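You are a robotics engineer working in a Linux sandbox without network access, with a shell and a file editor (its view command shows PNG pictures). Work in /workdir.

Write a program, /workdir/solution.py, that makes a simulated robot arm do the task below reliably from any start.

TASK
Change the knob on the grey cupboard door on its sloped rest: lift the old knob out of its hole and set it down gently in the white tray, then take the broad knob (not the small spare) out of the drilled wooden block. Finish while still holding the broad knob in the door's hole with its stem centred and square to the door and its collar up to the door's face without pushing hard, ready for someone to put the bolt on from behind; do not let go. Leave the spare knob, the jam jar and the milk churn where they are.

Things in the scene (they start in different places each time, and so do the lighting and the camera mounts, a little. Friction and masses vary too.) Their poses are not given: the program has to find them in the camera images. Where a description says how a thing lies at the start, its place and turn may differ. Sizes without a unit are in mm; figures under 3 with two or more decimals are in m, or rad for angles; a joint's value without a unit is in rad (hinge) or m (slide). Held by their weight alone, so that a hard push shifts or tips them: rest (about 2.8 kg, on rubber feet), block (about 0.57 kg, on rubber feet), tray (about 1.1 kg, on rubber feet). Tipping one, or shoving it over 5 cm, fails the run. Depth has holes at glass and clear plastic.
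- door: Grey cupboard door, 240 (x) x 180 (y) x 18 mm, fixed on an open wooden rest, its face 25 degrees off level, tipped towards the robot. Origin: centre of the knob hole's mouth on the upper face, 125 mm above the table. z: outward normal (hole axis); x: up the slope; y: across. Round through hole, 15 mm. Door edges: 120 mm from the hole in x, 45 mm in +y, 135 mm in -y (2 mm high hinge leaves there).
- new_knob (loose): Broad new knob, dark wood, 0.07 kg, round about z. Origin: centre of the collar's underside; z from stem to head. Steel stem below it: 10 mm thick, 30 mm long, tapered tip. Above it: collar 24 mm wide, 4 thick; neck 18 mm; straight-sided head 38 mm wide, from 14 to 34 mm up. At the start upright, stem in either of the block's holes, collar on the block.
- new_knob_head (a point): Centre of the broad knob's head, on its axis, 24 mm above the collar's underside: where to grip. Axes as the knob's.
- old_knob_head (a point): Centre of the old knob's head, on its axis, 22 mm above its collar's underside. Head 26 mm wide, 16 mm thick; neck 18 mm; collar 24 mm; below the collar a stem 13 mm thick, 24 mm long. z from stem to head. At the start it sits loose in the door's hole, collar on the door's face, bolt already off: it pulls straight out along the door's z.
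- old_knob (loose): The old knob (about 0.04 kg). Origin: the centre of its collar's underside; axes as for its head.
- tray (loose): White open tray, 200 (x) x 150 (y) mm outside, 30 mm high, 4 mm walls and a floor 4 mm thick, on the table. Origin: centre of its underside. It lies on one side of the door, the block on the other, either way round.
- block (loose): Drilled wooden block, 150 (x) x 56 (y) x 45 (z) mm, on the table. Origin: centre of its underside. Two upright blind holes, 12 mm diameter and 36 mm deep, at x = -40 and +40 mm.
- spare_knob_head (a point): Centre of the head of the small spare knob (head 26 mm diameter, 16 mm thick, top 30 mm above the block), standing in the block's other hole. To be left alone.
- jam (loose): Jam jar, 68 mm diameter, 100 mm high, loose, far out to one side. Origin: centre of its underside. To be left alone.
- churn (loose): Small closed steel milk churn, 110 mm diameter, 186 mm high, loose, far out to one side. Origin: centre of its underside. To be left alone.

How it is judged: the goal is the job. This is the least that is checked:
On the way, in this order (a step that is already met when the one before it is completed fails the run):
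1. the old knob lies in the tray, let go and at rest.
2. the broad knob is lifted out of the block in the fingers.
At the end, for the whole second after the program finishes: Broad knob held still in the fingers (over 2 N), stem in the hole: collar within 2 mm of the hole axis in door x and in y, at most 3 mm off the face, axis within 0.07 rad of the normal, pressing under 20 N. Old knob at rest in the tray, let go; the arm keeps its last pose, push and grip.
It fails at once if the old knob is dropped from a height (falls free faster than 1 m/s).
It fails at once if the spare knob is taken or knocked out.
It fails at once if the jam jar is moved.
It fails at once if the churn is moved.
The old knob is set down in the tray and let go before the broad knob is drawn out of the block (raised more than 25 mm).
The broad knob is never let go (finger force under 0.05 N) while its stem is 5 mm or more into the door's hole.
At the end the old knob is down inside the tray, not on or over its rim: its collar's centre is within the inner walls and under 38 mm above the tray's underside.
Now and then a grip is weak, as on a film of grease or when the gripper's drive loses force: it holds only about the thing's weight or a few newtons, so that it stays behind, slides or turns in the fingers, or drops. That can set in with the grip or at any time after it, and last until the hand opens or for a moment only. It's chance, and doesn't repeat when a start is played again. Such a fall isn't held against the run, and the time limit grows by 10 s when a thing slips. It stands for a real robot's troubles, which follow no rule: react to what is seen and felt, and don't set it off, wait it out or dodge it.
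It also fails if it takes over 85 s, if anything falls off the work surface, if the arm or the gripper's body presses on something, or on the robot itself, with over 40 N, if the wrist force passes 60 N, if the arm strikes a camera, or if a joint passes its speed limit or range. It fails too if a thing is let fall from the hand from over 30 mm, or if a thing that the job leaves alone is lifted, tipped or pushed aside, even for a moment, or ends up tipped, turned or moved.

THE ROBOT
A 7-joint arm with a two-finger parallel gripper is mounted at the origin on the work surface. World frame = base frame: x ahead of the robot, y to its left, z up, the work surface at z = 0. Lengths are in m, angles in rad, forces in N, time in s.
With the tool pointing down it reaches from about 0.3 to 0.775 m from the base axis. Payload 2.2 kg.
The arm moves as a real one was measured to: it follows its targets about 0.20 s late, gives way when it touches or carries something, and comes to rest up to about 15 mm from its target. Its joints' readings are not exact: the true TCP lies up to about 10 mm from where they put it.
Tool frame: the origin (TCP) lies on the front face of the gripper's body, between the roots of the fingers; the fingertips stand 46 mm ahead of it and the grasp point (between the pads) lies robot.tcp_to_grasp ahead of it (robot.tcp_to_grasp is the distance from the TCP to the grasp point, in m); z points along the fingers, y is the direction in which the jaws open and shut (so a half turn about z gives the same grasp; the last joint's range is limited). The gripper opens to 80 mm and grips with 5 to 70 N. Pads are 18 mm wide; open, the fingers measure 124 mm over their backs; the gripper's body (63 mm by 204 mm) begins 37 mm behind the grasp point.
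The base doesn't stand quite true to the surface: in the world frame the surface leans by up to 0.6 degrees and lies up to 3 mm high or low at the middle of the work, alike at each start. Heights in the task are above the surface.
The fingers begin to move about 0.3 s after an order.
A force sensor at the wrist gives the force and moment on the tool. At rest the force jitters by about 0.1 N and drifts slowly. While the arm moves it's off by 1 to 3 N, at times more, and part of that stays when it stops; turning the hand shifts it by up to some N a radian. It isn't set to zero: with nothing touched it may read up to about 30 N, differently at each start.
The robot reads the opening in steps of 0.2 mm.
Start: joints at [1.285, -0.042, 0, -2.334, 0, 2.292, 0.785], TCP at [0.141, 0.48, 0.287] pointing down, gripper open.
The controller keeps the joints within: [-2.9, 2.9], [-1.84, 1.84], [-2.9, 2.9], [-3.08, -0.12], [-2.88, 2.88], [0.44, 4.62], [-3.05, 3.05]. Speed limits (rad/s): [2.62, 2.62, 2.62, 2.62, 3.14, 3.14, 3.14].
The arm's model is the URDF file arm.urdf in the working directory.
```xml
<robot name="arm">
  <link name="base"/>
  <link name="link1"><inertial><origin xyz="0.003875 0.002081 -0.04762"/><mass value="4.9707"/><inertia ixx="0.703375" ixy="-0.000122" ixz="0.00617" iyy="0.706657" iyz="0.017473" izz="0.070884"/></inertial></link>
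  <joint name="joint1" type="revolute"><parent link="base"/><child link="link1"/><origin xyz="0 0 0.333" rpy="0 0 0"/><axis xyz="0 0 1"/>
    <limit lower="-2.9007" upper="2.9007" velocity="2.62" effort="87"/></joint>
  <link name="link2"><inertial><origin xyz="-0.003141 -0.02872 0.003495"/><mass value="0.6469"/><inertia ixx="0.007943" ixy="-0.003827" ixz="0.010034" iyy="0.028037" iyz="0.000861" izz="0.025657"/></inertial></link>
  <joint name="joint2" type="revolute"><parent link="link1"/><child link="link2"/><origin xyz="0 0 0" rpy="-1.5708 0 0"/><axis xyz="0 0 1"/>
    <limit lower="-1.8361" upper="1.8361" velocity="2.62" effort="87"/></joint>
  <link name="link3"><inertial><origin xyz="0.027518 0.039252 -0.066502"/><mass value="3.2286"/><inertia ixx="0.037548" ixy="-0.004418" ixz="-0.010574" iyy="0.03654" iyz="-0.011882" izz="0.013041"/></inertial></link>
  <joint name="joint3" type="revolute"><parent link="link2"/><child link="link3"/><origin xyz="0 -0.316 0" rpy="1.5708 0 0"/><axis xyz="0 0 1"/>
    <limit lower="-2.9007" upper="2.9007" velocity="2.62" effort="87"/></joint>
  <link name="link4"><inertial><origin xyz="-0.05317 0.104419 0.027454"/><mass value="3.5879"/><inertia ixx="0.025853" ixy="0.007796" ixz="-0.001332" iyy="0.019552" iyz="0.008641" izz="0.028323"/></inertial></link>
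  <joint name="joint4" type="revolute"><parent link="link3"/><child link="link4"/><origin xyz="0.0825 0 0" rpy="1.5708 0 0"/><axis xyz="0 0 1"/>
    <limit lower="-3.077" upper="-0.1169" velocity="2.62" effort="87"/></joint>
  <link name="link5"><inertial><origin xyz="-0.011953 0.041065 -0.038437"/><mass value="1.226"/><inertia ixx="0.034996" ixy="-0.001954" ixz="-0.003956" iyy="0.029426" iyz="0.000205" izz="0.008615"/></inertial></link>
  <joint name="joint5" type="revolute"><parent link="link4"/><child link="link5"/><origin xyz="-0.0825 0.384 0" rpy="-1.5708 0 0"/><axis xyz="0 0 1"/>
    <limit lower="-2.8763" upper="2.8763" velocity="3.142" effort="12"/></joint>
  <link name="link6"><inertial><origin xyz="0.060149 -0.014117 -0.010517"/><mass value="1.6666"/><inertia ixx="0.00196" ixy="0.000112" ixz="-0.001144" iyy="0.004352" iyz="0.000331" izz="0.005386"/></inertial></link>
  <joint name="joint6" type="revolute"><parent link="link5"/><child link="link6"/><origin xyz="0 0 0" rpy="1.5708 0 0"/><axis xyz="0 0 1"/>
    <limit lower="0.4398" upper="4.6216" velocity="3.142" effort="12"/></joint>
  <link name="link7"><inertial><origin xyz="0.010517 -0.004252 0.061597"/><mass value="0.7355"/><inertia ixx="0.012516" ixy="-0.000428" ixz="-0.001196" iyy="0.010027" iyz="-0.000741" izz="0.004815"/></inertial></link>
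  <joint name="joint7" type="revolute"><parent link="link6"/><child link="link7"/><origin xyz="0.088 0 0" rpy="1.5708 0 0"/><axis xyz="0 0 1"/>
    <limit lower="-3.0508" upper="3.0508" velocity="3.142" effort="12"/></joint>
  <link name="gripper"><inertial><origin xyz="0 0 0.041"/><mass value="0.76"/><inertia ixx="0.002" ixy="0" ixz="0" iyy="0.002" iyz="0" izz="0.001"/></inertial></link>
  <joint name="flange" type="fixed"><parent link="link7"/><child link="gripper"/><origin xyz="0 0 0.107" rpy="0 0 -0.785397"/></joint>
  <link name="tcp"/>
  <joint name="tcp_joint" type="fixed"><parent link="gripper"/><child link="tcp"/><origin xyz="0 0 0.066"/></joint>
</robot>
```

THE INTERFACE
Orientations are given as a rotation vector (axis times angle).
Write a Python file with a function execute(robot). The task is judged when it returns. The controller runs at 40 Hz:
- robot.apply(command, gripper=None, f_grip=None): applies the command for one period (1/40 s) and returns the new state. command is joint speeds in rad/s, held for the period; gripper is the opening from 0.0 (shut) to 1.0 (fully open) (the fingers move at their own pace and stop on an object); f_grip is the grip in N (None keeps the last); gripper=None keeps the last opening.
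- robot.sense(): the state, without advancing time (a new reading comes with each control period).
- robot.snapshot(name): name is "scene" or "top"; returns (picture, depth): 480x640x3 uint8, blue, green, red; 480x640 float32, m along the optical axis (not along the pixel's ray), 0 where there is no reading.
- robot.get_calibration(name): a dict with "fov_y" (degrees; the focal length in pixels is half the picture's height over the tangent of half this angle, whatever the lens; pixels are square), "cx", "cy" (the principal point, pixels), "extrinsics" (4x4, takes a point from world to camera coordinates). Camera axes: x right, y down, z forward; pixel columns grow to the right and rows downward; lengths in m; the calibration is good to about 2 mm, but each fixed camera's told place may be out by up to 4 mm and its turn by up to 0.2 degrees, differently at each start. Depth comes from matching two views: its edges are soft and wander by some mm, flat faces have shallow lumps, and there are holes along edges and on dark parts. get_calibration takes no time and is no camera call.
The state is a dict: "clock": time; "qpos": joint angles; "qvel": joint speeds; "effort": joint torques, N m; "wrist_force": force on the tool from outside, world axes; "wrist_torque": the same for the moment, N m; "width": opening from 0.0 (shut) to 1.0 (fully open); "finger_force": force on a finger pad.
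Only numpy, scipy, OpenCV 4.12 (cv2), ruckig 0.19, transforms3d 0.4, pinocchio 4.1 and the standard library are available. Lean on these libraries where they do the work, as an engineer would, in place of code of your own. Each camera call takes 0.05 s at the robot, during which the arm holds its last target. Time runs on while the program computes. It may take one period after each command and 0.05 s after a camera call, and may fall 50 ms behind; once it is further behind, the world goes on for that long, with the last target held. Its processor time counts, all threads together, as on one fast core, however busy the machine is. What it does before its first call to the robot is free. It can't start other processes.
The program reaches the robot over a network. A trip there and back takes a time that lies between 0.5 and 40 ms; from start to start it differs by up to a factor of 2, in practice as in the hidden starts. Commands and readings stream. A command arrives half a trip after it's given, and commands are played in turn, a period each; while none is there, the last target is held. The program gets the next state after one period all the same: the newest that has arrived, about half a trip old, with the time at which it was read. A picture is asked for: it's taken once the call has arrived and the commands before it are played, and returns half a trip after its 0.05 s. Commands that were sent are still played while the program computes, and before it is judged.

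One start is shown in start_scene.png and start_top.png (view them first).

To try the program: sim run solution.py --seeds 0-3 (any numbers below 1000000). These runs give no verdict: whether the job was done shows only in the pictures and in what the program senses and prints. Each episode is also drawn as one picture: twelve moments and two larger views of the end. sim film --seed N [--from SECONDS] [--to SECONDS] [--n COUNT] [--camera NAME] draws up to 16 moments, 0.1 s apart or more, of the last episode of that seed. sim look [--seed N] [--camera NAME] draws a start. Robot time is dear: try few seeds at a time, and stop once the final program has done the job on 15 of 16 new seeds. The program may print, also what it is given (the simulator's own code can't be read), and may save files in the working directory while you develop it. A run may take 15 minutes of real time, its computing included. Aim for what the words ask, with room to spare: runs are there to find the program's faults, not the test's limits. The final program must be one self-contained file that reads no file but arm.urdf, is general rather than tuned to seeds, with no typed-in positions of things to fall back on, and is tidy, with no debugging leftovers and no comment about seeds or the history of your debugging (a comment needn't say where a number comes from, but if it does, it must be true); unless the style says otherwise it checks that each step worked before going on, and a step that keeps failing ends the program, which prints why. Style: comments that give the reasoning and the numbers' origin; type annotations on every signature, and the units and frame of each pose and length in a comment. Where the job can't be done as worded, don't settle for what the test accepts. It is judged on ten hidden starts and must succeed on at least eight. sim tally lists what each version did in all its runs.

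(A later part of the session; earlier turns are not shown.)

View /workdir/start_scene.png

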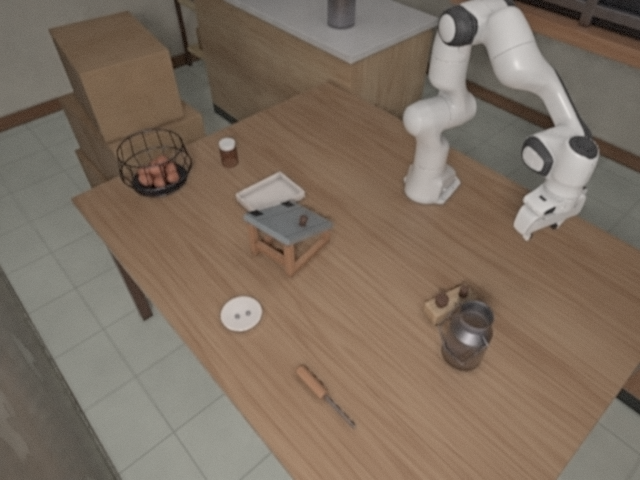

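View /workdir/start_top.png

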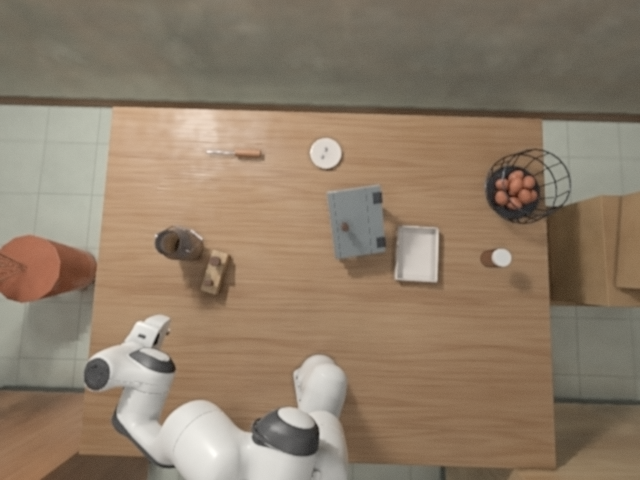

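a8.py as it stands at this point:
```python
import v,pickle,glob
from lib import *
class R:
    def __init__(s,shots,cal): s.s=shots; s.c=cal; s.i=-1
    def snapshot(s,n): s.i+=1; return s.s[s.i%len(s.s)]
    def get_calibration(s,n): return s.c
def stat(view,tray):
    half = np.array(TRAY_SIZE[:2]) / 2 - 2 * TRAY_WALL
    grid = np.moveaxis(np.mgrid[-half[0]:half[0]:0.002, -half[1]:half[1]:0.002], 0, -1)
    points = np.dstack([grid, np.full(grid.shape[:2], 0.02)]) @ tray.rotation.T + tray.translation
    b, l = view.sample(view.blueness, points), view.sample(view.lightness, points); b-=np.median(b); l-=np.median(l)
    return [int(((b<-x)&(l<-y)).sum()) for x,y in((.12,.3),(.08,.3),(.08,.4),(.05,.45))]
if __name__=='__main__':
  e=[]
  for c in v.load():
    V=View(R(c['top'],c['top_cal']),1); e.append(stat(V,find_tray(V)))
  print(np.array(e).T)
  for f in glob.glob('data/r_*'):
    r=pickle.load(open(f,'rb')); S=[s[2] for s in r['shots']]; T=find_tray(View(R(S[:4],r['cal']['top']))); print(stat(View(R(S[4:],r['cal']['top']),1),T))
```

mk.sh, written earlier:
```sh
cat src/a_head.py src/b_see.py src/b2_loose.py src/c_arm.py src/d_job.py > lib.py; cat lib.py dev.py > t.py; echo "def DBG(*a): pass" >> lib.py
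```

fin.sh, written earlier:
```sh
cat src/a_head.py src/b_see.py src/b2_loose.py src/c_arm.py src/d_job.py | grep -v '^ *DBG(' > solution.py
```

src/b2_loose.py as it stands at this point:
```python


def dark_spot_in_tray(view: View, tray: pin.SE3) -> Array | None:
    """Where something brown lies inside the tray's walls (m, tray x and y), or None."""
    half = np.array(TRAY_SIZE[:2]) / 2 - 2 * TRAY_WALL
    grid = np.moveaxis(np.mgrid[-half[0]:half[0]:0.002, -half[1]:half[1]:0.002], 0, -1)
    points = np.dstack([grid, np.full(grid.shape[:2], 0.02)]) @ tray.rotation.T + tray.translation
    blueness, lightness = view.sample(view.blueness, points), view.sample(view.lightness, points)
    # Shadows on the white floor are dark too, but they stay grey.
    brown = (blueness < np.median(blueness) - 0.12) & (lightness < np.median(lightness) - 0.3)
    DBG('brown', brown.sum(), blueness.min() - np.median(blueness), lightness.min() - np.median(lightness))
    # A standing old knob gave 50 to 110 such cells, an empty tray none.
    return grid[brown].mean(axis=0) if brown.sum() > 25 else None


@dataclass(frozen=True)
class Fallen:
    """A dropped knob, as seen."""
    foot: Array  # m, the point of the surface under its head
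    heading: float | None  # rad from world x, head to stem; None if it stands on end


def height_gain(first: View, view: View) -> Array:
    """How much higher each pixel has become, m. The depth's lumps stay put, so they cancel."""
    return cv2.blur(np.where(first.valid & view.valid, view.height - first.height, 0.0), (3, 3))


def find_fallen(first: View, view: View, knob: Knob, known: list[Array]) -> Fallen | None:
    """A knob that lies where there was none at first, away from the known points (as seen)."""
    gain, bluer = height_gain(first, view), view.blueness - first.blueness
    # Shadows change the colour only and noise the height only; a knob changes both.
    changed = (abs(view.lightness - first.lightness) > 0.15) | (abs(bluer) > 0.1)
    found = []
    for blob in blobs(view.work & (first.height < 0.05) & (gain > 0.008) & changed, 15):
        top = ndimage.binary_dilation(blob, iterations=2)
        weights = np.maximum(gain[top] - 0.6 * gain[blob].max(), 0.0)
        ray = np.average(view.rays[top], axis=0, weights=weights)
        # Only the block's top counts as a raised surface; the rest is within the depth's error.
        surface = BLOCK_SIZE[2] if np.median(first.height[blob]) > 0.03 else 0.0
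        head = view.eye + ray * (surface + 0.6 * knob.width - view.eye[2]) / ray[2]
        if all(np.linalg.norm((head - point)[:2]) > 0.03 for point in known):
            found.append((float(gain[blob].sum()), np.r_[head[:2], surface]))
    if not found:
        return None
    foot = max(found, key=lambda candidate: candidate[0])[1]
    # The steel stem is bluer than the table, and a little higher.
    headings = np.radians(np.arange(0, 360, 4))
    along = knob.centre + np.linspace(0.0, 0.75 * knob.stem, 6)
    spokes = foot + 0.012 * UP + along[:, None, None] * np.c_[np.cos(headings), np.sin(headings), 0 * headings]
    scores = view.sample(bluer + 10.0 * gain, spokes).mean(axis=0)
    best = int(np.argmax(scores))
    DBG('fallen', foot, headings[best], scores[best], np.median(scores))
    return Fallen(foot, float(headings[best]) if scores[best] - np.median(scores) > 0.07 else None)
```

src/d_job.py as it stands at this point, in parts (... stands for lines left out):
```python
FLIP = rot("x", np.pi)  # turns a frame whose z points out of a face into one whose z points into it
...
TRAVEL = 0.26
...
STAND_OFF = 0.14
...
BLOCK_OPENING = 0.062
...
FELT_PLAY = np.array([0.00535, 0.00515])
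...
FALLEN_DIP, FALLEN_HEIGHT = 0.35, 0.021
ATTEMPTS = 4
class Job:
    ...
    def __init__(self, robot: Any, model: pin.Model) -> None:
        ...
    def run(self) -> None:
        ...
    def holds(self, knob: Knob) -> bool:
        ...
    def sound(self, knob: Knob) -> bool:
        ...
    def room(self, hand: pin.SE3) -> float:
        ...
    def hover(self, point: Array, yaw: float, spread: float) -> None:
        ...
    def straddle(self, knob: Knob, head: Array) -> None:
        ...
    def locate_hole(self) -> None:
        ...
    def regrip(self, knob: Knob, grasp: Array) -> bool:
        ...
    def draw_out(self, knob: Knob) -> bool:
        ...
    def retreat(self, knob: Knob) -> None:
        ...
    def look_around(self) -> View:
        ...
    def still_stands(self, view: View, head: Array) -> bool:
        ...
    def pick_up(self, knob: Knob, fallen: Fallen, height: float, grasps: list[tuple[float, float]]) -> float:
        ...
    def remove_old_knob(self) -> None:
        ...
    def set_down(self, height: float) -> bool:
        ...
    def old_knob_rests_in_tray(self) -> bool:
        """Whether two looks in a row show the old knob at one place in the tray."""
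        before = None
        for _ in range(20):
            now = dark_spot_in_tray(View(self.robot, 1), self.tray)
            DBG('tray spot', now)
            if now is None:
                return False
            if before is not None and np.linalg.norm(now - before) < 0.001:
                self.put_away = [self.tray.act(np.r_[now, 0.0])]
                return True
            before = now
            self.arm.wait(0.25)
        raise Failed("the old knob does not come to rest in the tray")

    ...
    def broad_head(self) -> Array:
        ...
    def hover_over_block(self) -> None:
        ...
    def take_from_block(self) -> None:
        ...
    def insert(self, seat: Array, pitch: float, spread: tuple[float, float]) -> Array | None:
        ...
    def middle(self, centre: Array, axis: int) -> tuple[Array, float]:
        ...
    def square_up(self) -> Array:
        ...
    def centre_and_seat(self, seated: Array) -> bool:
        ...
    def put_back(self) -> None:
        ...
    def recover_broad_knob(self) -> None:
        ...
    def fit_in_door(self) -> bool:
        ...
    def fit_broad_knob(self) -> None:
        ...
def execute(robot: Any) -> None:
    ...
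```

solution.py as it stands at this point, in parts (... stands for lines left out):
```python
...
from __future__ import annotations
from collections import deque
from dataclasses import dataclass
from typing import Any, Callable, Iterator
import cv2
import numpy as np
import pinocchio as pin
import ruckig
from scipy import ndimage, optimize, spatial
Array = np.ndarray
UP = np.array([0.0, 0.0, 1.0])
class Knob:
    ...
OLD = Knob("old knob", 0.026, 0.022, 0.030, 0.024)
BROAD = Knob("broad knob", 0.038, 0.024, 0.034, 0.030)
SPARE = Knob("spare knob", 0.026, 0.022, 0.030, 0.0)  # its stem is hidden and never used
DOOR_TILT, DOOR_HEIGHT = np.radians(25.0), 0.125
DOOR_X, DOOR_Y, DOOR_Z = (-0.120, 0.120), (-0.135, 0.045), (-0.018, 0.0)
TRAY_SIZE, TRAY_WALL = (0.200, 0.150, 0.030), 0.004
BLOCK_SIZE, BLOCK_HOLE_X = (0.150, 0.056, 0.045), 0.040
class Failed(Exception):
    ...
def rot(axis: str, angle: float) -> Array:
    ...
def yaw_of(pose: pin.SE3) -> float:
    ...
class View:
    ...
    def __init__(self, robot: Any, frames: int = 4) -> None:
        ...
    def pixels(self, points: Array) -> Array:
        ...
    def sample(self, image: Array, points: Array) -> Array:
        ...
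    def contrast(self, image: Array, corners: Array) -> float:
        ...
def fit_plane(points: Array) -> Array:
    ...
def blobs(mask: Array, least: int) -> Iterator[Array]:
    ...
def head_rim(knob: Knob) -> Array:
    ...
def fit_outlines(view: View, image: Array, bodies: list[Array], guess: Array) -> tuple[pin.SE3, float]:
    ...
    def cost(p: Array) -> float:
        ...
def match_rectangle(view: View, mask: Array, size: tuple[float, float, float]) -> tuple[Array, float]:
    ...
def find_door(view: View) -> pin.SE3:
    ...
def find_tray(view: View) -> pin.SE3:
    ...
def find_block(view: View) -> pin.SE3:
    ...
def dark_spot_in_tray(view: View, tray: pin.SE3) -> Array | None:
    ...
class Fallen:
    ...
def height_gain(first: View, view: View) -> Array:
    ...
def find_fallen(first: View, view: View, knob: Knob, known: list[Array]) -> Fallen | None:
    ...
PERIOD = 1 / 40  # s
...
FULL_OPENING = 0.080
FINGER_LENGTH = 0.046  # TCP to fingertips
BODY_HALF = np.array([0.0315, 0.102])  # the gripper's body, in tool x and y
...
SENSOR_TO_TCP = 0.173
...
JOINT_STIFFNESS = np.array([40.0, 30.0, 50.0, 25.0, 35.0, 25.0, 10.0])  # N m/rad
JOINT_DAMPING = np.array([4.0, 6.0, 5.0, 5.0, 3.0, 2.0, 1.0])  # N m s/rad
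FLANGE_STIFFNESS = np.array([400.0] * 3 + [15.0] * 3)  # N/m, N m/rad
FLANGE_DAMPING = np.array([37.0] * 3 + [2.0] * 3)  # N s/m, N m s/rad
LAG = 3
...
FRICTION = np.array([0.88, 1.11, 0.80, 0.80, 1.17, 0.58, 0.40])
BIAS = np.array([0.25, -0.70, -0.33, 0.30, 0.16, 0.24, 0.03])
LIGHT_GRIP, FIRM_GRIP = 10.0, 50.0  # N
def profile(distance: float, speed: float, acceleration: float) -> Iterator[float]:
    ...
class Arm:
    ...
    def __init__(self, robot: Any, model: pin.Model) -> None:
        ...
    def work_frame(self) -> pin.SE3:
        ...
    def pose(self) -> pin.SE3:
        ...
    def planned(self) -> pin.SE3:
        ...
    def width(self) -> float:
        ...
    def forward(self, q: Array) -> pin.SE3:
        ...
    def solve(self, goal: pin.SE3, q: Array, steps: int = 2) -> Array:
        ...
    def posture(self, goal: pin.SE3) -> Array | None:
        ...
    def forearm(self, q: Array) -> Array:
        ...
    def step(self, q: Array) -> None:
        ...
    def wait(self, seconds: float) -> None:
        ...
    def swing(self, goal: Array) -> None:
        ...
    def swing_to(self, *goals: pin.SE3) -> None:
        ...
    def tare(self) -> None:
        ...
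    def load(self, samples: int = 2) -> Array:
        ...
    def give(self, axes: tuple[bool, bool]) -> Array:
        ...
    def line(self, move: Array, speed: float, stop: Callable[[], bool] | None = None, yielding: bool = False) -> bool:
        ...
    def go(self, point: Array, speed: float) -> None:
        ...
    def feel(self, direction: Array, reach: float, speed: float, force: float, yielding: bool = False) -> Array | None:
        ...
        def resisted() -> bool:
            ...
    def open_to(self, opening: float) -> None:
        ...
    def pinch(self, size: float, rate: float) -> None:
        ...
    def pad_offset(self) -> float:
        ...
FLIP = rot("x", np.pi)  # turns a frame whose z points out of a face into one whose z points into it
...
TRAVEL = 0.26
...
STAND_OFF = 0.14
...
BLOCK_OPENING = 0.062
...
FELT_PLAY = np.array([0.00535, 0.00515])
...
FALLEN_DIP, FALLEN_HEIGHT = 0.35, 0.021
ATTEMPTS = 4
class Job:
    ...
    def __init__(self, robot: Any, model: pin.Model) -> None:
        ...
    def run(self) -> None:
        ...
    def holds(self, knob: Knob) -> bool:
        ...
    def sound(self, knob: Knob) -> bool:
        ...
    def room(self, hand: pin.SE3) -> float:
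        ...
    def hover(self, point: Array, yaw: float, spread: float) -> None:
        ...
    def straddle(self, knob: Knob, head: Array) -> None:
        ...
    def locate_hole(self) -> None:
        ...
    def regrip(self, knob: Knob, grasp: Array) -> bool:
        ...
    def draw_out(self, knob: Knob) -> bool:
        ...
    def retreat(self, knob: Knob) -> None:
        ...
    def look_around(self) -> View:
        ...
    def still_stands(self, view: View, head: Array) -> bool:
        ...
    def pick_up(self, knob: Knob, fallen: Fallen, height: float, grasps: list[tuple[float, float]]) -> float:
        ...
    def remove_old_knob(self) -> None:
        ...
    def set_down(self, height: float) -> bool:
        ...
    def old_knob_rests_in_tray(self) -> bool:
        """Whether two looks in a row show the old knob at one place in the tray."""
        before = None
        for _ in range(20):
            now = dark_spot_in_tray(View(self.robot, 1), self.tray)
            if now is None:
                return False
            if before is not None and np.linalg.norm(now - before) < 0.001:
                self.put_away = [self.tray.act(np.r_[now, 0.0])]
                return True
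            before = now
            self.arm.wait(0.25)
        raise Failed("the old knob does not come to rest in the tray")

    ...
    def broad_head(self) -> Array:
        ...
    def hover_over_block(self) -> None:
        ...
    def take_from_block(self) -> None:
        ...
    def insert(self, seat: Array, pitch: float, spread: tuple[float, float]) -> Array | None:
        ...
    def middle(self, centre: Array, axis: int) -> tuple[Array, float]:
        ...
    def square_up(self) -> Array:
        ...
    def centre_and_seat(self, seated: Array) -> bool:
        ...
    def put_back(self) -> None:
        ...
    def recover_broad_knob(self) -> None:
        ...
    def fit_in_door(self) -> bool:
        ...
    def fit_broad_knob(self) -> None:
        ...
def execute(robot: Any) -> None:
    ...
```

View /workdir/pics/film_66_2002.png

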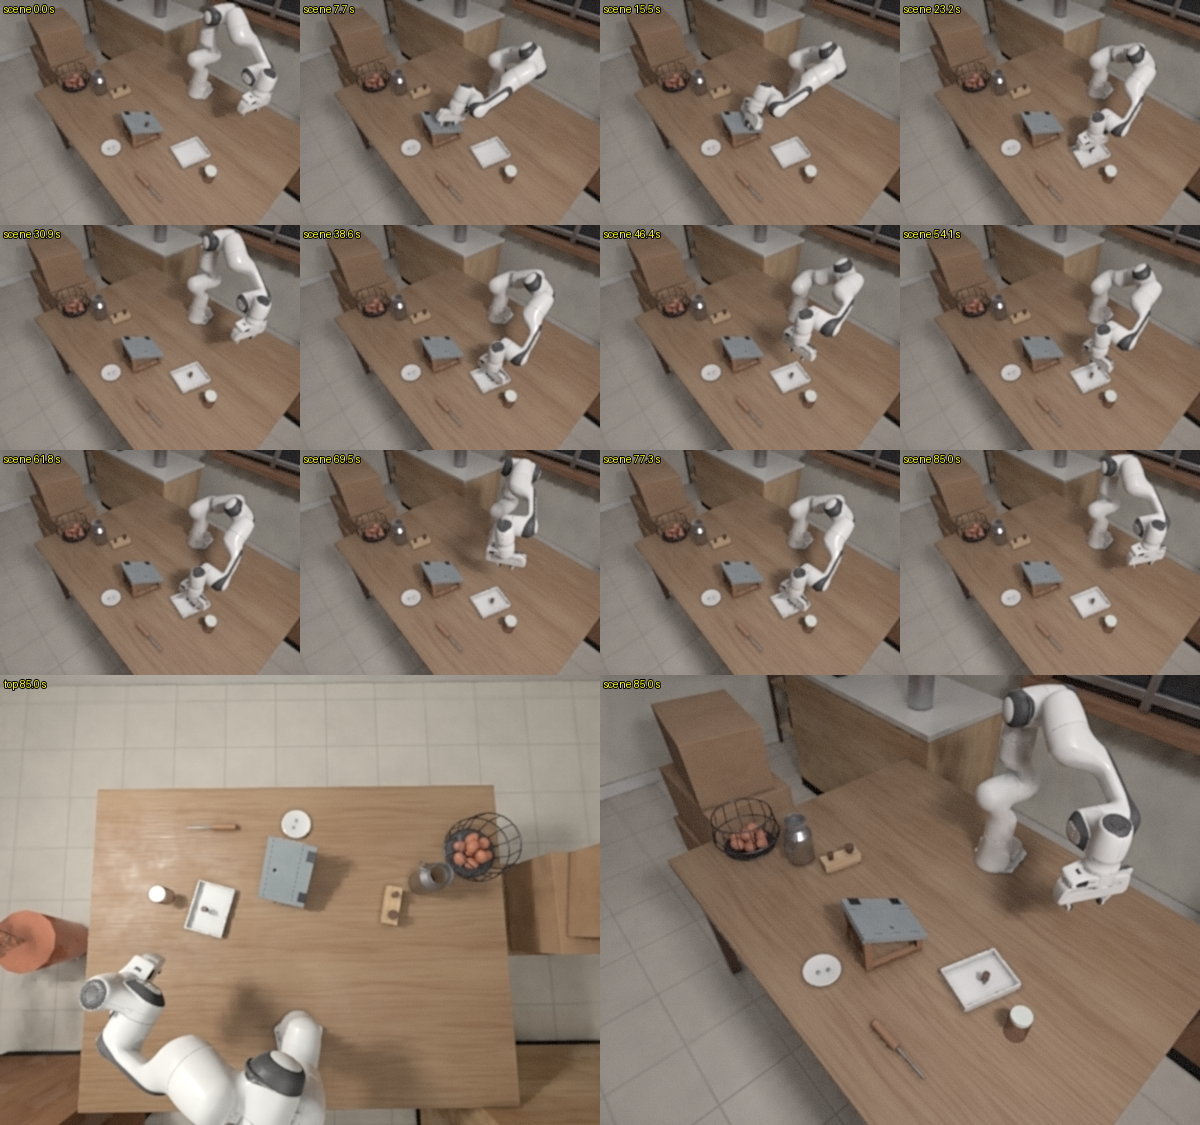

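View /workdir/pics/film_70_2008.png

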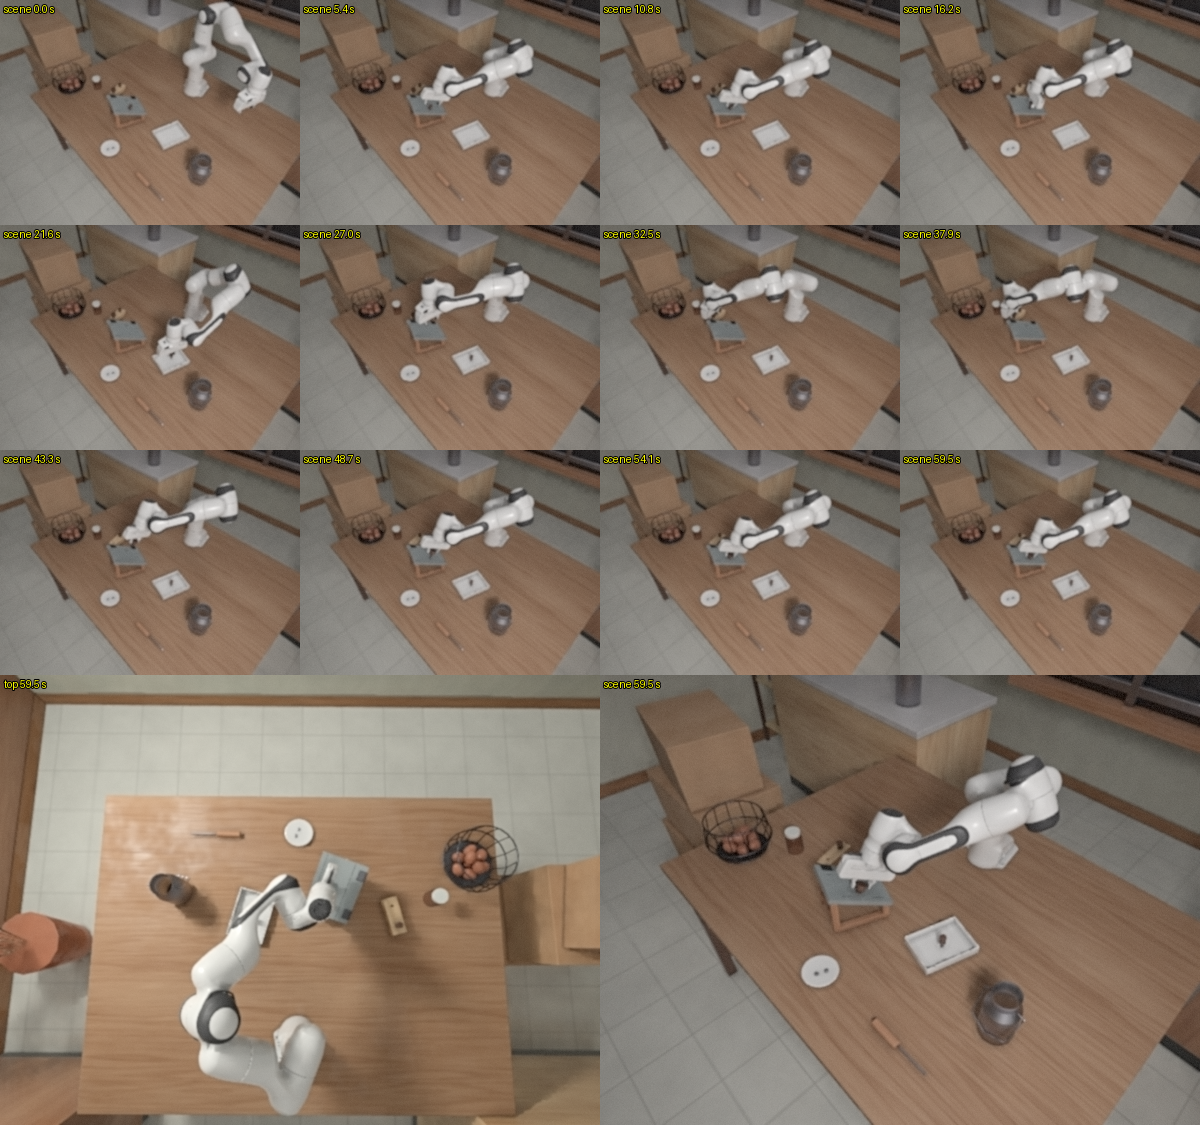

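```bash
cd /workdir; python - <<'E'
s=open('src/b2_loose.py').read()
a=s.index('def dark_spot_in_tray'); b=s.index('@dataclass'); c=s.index('def height_gain'); d=s.index('def find_fallen')
s=s[:a]+s[c:d]+'''def find_in_tray(first: View, view: View, tray: pin.SE3) -> Array | None:
    """Where a knob has appeared inside the tray's walls (m, tray x and y), or None."""
    half = np.array(TRAY_SIZE[:2]) / 2 - TRAY_WALL
    grid = np.moveaxis(np.mgrid[-half[0]:half[0]:0.002, -half[1]:half[1]:0.002], 0, -1)
    points = np.dstack([grid, np.full(grid.shape[:2], 0.02)]) @ tray.rotation.T + tray.translation
    gain = view.sample(height_gain(first, view), points)
    darker = view.sample(first.lightness - view.lightness, points)
    # Shadows are darker but no higher; anything over 70 mm is the arm, in the way.
    knob = (gain > 0.008) & (gain < 0.07) & (darker > 0.2)
    DBG('tray cells', knob.sum())
    if knob.sum() < 40:  # the old knob's head alone covers 130 of these cells
        return None
    return np.average(grid[knob], axis=0, weights=darker[knob] - 0.2)


'''+s[b:c]+s[d:]
open('src/b2_loose.py','w').write(s)
s=open('src/d_job.py').read()
s=s.replace("dark_spot_in_tray(View(self.robot, 1), self.tray)","find_in_tray(self.first, View(self.robot, 2), self.tray)")
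open('src/d_job.py','w').write(s)
E
sh mk.sh; sh fin.sh; cat > a14.py <<'E'
import sys,pickle,glob,lib
from lib import *
from a8 import R
np.set_printoptions(precision=1,suppress=True)
lib.DBG=lambda *a:print(a[1],end=' ') if a[0]=='tray cells' else 0
for f in sorted(glob.glob('keep/*')+glob.glob('data/r_*')):
    r=pickle.load(open(f,'rb')); G={}
    for n,_,x in r['shots']: G.setdefault(n,[]).append(x)
    V=[View(R(g,r['cal']['top']),len(g)) for g in G.values()]; T=find_tray(V[0]); print(f,end=': ')
    for w in V[1:]:
        p=find_in_tray(V[0],w,T); print(None if p is None else p*1e3,end=' | ')
    print()
E
python a14.py; sim run t.py --seeds 2002 | grep -v -E '^ +(door|tray \[|block \[|room)'
```

```text
data/r_0264.pkl: 194 [ 2.8 -4. ] | 192 [ 2.8 -4.1] | 
data/r_0275.pkl: 245 [  2.1 -11.1] | 
data/r_0346.pkl: 280 [ 1.8 -6.8] | 
data/r_0587.pkl: 160 [2.2 6.9] | 153 [2.6 7.2] | 145 [2.7 7.6] | 
data/r_1476.pkl: 163 [ 1.5 -5.5] | 175 [ 1.4 -5.9] | 
data/r_2325.pkl: 259 [ 3.2 -3.4] | 284 [ 3.  -4.2] | 
data/r_2443.pkl: 210 [ 1.2 -5.9] | 
data/r_2838.pkl: 164 [-0.5  4.1] | 154 [-0.6  4.4] | 
data/r_3370.pkl: 217 [ 2.5 -2.5] | 219 [ 2.8 -3.2] | 
data/r_4081.pkl: 183 [0.7 7. ] | 182 [0.7 7. ] | 184 [0.6 6.9] | 
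data/r_5518.pkl: 187 [1.4 5.7] | 197 [1.2 5.5] | 
data/r_6782.pkl: 170 [0.5 4.5] | 166 [0.6 4.2] | 
data/r_7209.pkl: 184 [ 1.9 -2.6] | 193 [ 1.8 -2.7] | 
data/r_7883.pkl: 149 [ 3.  -2.8] | 153 [ 3.2 -2.9] | 196 [ 3.4 -1.6] | 
keep/r_0587.pkl: 0 None | 0 None | 0 None | 
keep/r_4081.pkl: 0 None | 0 None | 0 None | 
keep/r_7883.pkl: 0 None | 0 None | 0 None | 
seed 2002: ran (60.52 s, 0.4 s of it while the program computed)
  peaks (forces smoothed over 0.04 s; joint_speed as a share of its limit): {'wrist_N': 13.23, 'joint_speed': 0.55}
  printed:
       pinch 0.0255 [ 6.0236 -0.7179 28.8494]
       pinch 0.0255 [ 5.9594 -0.5921 28.8921]
       floor [ 0.0116 -0.2096 -2.1016] 0.0249 50.0011
       tray cells 163
       tray spot [-0.0032  0.0058]
       tray cells 155
       tray spot [-0.003   0.0044]
       tray cells 162
       tray spot [-0.0031  0.0059]
       tray cells 165
       tray spot [-0.0031  0.0055]
       block pinch 0.0369 [-0.8809  0.9167  1.7245] -0.0019
       poke [0. 0.] 28.6585 False [-0.0369  0.9033 -2.6252]
       poke [-4.  0.] 28.7984 False [-0.1871  1.288  -4.2995]
       poke [4. 0.] -0.6569 False [-0.4327  0.8843 -3.9088]
       play 0 3.9118 [-0.3853 -8.6833 25.3431]
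       play 1 5.0337 [ 1.2517 -8.6833 25.3431]
       play 0 4.8916 [ 1.2517 -8.4759 25.3431]
       end [ 0.1565 -0.3005  1.9062] 2.7861 49.9985
    Done: stem 0.3 mm from the hole's felt centre, tilt about 0.03 rad, collar pressing 2.8 N, grip 50 N.
    log 9566
seed 2002 drawn, picture: /workdir/pics/film_71_2002.png
1 run
```

```bash
cd /workdir; python - <<'E'
s=open('src/d_job.py').read()
a="            if before is not None and np.linalg.norm(now - before) < 0.001:\n"
assert a in s
s=s.replace(a,"            if before is not None and np.linalg.norm(now - before) < 0.002:  # noise alone gives up to 1.5 mm\n")
open('src/d_job.py','w').write(s)
E
sh fin.sh; awk 'length>120' solution.py; md5sum solution.py; for r in 3001-3004 3005-3008; do sim run solution.py --seeds $r | grep -v -E "printed|drawn"; done
```

```text
f369e61ef148d24929188cf1d97b77c8  solution.py
seed 3001: ran (56.28 s, 0.31 s of it while the program computed)
  peaks (forces smoothed over 0.04 s; joint_speed as a share of its limit): {'wrist_N': 12.13, 'joint_speed': 0.55}
    Done: stem 0.6 mm from the hole's felt centre, tilt about 0.03 rad, collar pressing 2.6 N, grip 50 N.
seed 3002: ran (56.16 s, 0.34 s of it while the program computed)
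  peaks (forces smoothed over 0.04 s; joint_speed as a share of its limit): {'wrist_N': 11.23, 'joint_speed': 0.55}
    Done: stem 0.5 mm from the hole's felt centre, tilt about 0.01 rad, collar pressing 2.5 N, grip 50 N.
seed 3003: ran (59.06 s, 0.4 s of it while the program computed)
  peaks (forces smoothed over 0.04 s; joint_speed as a share of its limit): {'wrist_N': 12.06, 'joint_speed': 0.55}
    Done: stem 0.3 mm from the hole's felt centre, tilt about 0.03 rad, collar pressing 2.4 N, grip 50 N.
seed 3004: ran (54.74 s, 0.33 s of it while the program computed)
  peaks (forces smoothed over 0.04 s; joint_speed as a share of its limit): {'wrist_N': 11.34, 'joint_speed': 0.55}
    Done: stem 0.5 mm from the hole's felt centre, tilt about 0.03 rad, collar pressing 2.5 N, grip 50 N.
4 run
seed 3005: ran (55.88 s, 0.33 s of it while the program computed)
  peaks (forces smoothed over 0.04 s; joint_speed as a share of its limit): {'wrist_N': 14.86, 'joint_speed': 0.55}
    Done: stem 0.0 mm from the hole's felt centre, tilt about 0.02 rad, collar pressing 2.4 N, grip 50 N.
seed 3006: ran (54.62 s, 0.35 s of it while the program computed)
  peaks (forces smoothed over 0.04 s; joint_speed as a share of its limit): {'wrist_N': 9.9, 'joint_speed': 0.55}
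    Done: stem 0.4 mm from the hole's felt centre, tilt about 0.00 rad, collar pressing 2.4 N, grip 50 N.
seed 3007: ran (55.16 s, 0.32 s of it while the program computed)
  peaks (forces smoothed over 0.04 s; joint_speed as a share of its limit): {'wrist_N': 11.04, 'joint_speed': 0.55}
    Done: stem 0.1 mm from the hole's felt centre, tilt about 0.00 rad, collar pressing 1.7 N, grip 50 N.
seed 3008: ran (57.19 s, 0.38 s of it while the program computed)
  peaks (forces smoothed over 0.04 s; joint_speed as a share of its limit): {'wrist_N': 10.21, 'joint_speed': 0.55}
    Done: stem 0.4 mm from the hole's felt centre, tilt about 0.03 rad, collar pressing 2.5 N, grip 50 N.
4 run
```

```bash
cd /workdir; for r in 3009-3012 3013-3016; do sim run solution.py --seeds $r | grep -v -E "printed|drawn"; done; sim tally | tail -5; python - <<'E'
import cv2,glob,numpy as np
ims=[cv2.imread(glob.glob('pics/film_*_%d.png'%s)[0])[675:] for s in range(3001,3017)]
ims=[np.hstack([i[140:310,100:500],i[150:320,730:1100]]) for i in ims]
cv2.imwrite('pics/ends.png',np.vstack([np.hstack(ims[i:i+2]) for i in range(0,16,2)]))
E
```

View /workdir/pics/ends.png

```text
seed 3009: ran (54.25 s, 0.33 s of it while the program computed)
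  peaks (forces smoothed over 0.04 s; joint_speed as a share of its limit): {'wrist_N': 12.72, 'joint_speed': 0.55}
    Done: stem 0.5 mm from the hole's felt centre, tilt about 0.01 rad, collar pressing 1.5 N, grip 50 N.
seed 3010: ran (55.93 s, 0.31 s of it while the program computed)
  peaks (forces smoothed over 0.04 s; joint_speed as a share of its limit): {'wrist_N': 13.19, 'joint_speed': 0.55}
    Done: stem 0.4 mm from the hole's felt centre, tilt about 0.00 rad, collar pressing 1.2 N, grip 50 N.
seed 3011: ran (62.57 s, 0.33 s of it while the program computed)
  peaks (forces smoothed over 0.04 s; joint_speed as a share of its limit): {'wrist_N': 10.0, 'joint_speed': 0.55}
    The grip on the old knob gave way; taking hold again.
    The grip on the broad knob gave way; taking hold again.
    Done: stem 0.2 mm from the hole's felt centre, tilt about 0.00 rad, collar pressing 2.5 N, grip 50 N.
seed 3012: ran (62.27 s, 0.33 s of it while the program computed)
  peaks (forces smoothed over 0.04 s; joint_speed as a share of its limit): {'wrist_N': 13.26, 'joint_speed': 0.55}
    The grip on the broad knob gave way; taking hold again.
    Done: stem 0.1 mm from the hole's felt centre, tilt about 0.03 rad, collar pressing 2.5 N, grip 50 N.
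4 run
seed 3013: ran (58.13 s, 0.33 s of it while the program computed)
  peaks (forces smoothed over 0.04 s; joint_speed as a share of its limit): {'wrist_N': 10.57, 'joint_speed': 0.55}
    Done: stem 0.5 mm from the hole's felt centre, tilt about 0.03 rad, collar pressing 2.6 N, grip 50 N.
seed 3014: ran (59.6 s, 0.34 s of it while the program computed)
  peaks (forces smoothed over 0.04 s; joint_speed as a share of its limit): {'wrist_N': 11.12, 'joint_speed': 0.55}
    Done: stem 0.4 mm from the hole's felt centre, tilt about 0.03 rad, collar pressing 2.3 N, grip 50 N.
seed 3015: ran (59.43 s, 0.33 s of it while the program computed)
  peaks (forces smoothed over 0.04 s; joint_speed as a share of its limit): {'wrist_N': 13.01, 'joint_speed': 0.55}
    Done: stem 0.2 mm from the hole's felt centre, tilt about 0.03 rad, collar pressing 2.2 N, grip 50 N.
seed 3016: ran (56.55 s, 0.33 s of it while the program computed)
  peaks (forces smoothed over 0.04 s; joint_speed as a share of its limit): {'wrist_N': 10.27, 'joint_speed': 0.55}
    Done: stem 0.4 mm from the hole's felt centre, tilt about 0.00 rad, collar pressing 2.5 N, grip 50 N.
4 run
version 13, t4.py: 1 runs, on seeds 17; peak wrist force 13 N, highest fall 0 mm, largest shift of a thing to be left alone 0 mm
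version 14, t5.py: 1 runs, on seeds 18; peak wrist force 13 N, highest fall 0 mm, largest shift of a thing to be left alone 0 mm
version 15, solution.py: 8 runs, on seeds 2001-2008; peak wrist force 15 N, highest fall 0 mm, largest shift of a thing to be left alone 0 mm
version 16, t.py: 1 runs, on seeds 2002; peak wrist force 13 N, highest fall 0 mm, largest shift of a thing to be left alone 0 mm
version 17, solution.py as it stands: 16 runs, on seeds 3001-3016; peak wrist force 15 N, highest fall 0 mm, largest shift of a thing to be left alone 0 mm
```

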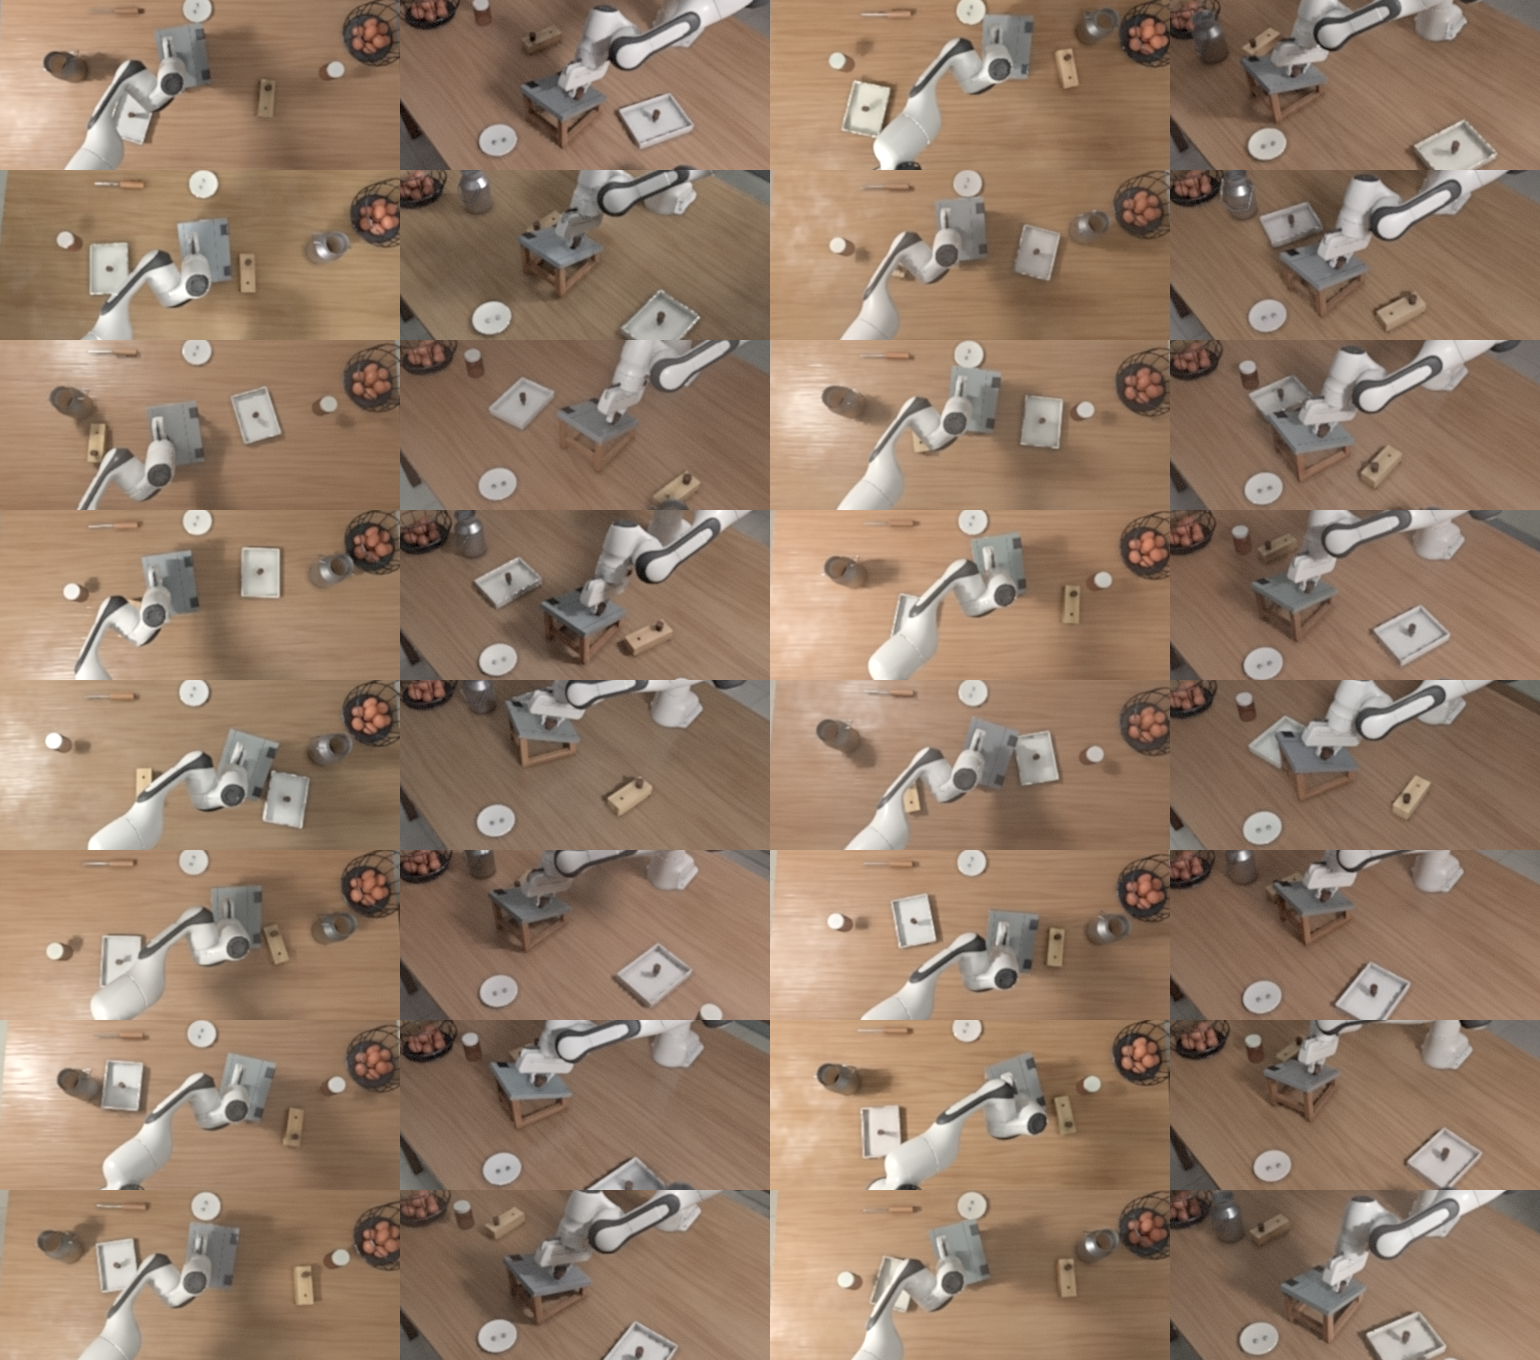

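```bash
cd /workdir; sim tally; md5sum solution.py; grep -n -i -E "seed|debug|todo|DBG|pickle|open\(" solution.py
```

```text
versions 1-5: 39 runs
version 6, t.py: 4 runs, on seeds 7,9-11; peak wrist force 15 N, highest fall 0 mm, largest shift of a thing to be left alone 0 mm
version 7, t2.py: 3 runs, on seeds 12-14; peak wrist force 14 N, highest fall 155 mm, largest shift of a thing to be left alone 0 mm
version 8, t2.py: 3 runs, on seeds 12-14; peak wrist force 14 N, highest fall 174 mm, largest shift of a thing to be left alone 0 mm
version 9, t2.py: 2 runs, on seeds 13-14; peak wrist force 17 N, highest fall 86 mm, largest shift of a thing to be left alone 0 mm
version 10, t3.py: 3 runs, on seeds 14-16; peak wrist force 15 N, highest fall 0 mm, largest shift of a thing to be left alone 0 mm
version 11, t2.py: 3 runs, on seeds 14-16; peak wrist force 15 N, highest fall 0 mm, largest shift of a thing to be left alone 0 mm
version 12, t3.py: 3 runs, on seeds 12-14; peak wrist force 14 N, highest fall 163 mm, largest shift of a thing to be left alone 0 mm
version 13, t4.py: 1 runs, on seeds 17; peak wrist force 13 N, highest fall 0 mm, largest shift of a thing to be left alone 0 mm
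version 14, t5.py: 1 runs, on seeds 18; peak wrist force 13 N, highest fall 0 mm, largest shift of a thing to be left alone 0 mm
version 15, solution.py: 8 runs, on seeds 2001-2008; peak wrist force 15 N, highest fall 0 mm, largest shift of a thing to be left alone 0 mm
version 16, t.py: 1 runs, on seeds 2002; peak wrist force 13 N, highest fall 0 mm, largest shift of a thing to be left alone 0 mm
version 17, solution.py as it stands: 16 runs, on seeds 3001-3016; peak wrist force 15 N, highest fall 0 mm, largest shift of a thing to be left alone 0 mm
f369e61ef148d24929188cf1d97b77c8  solution.py
```

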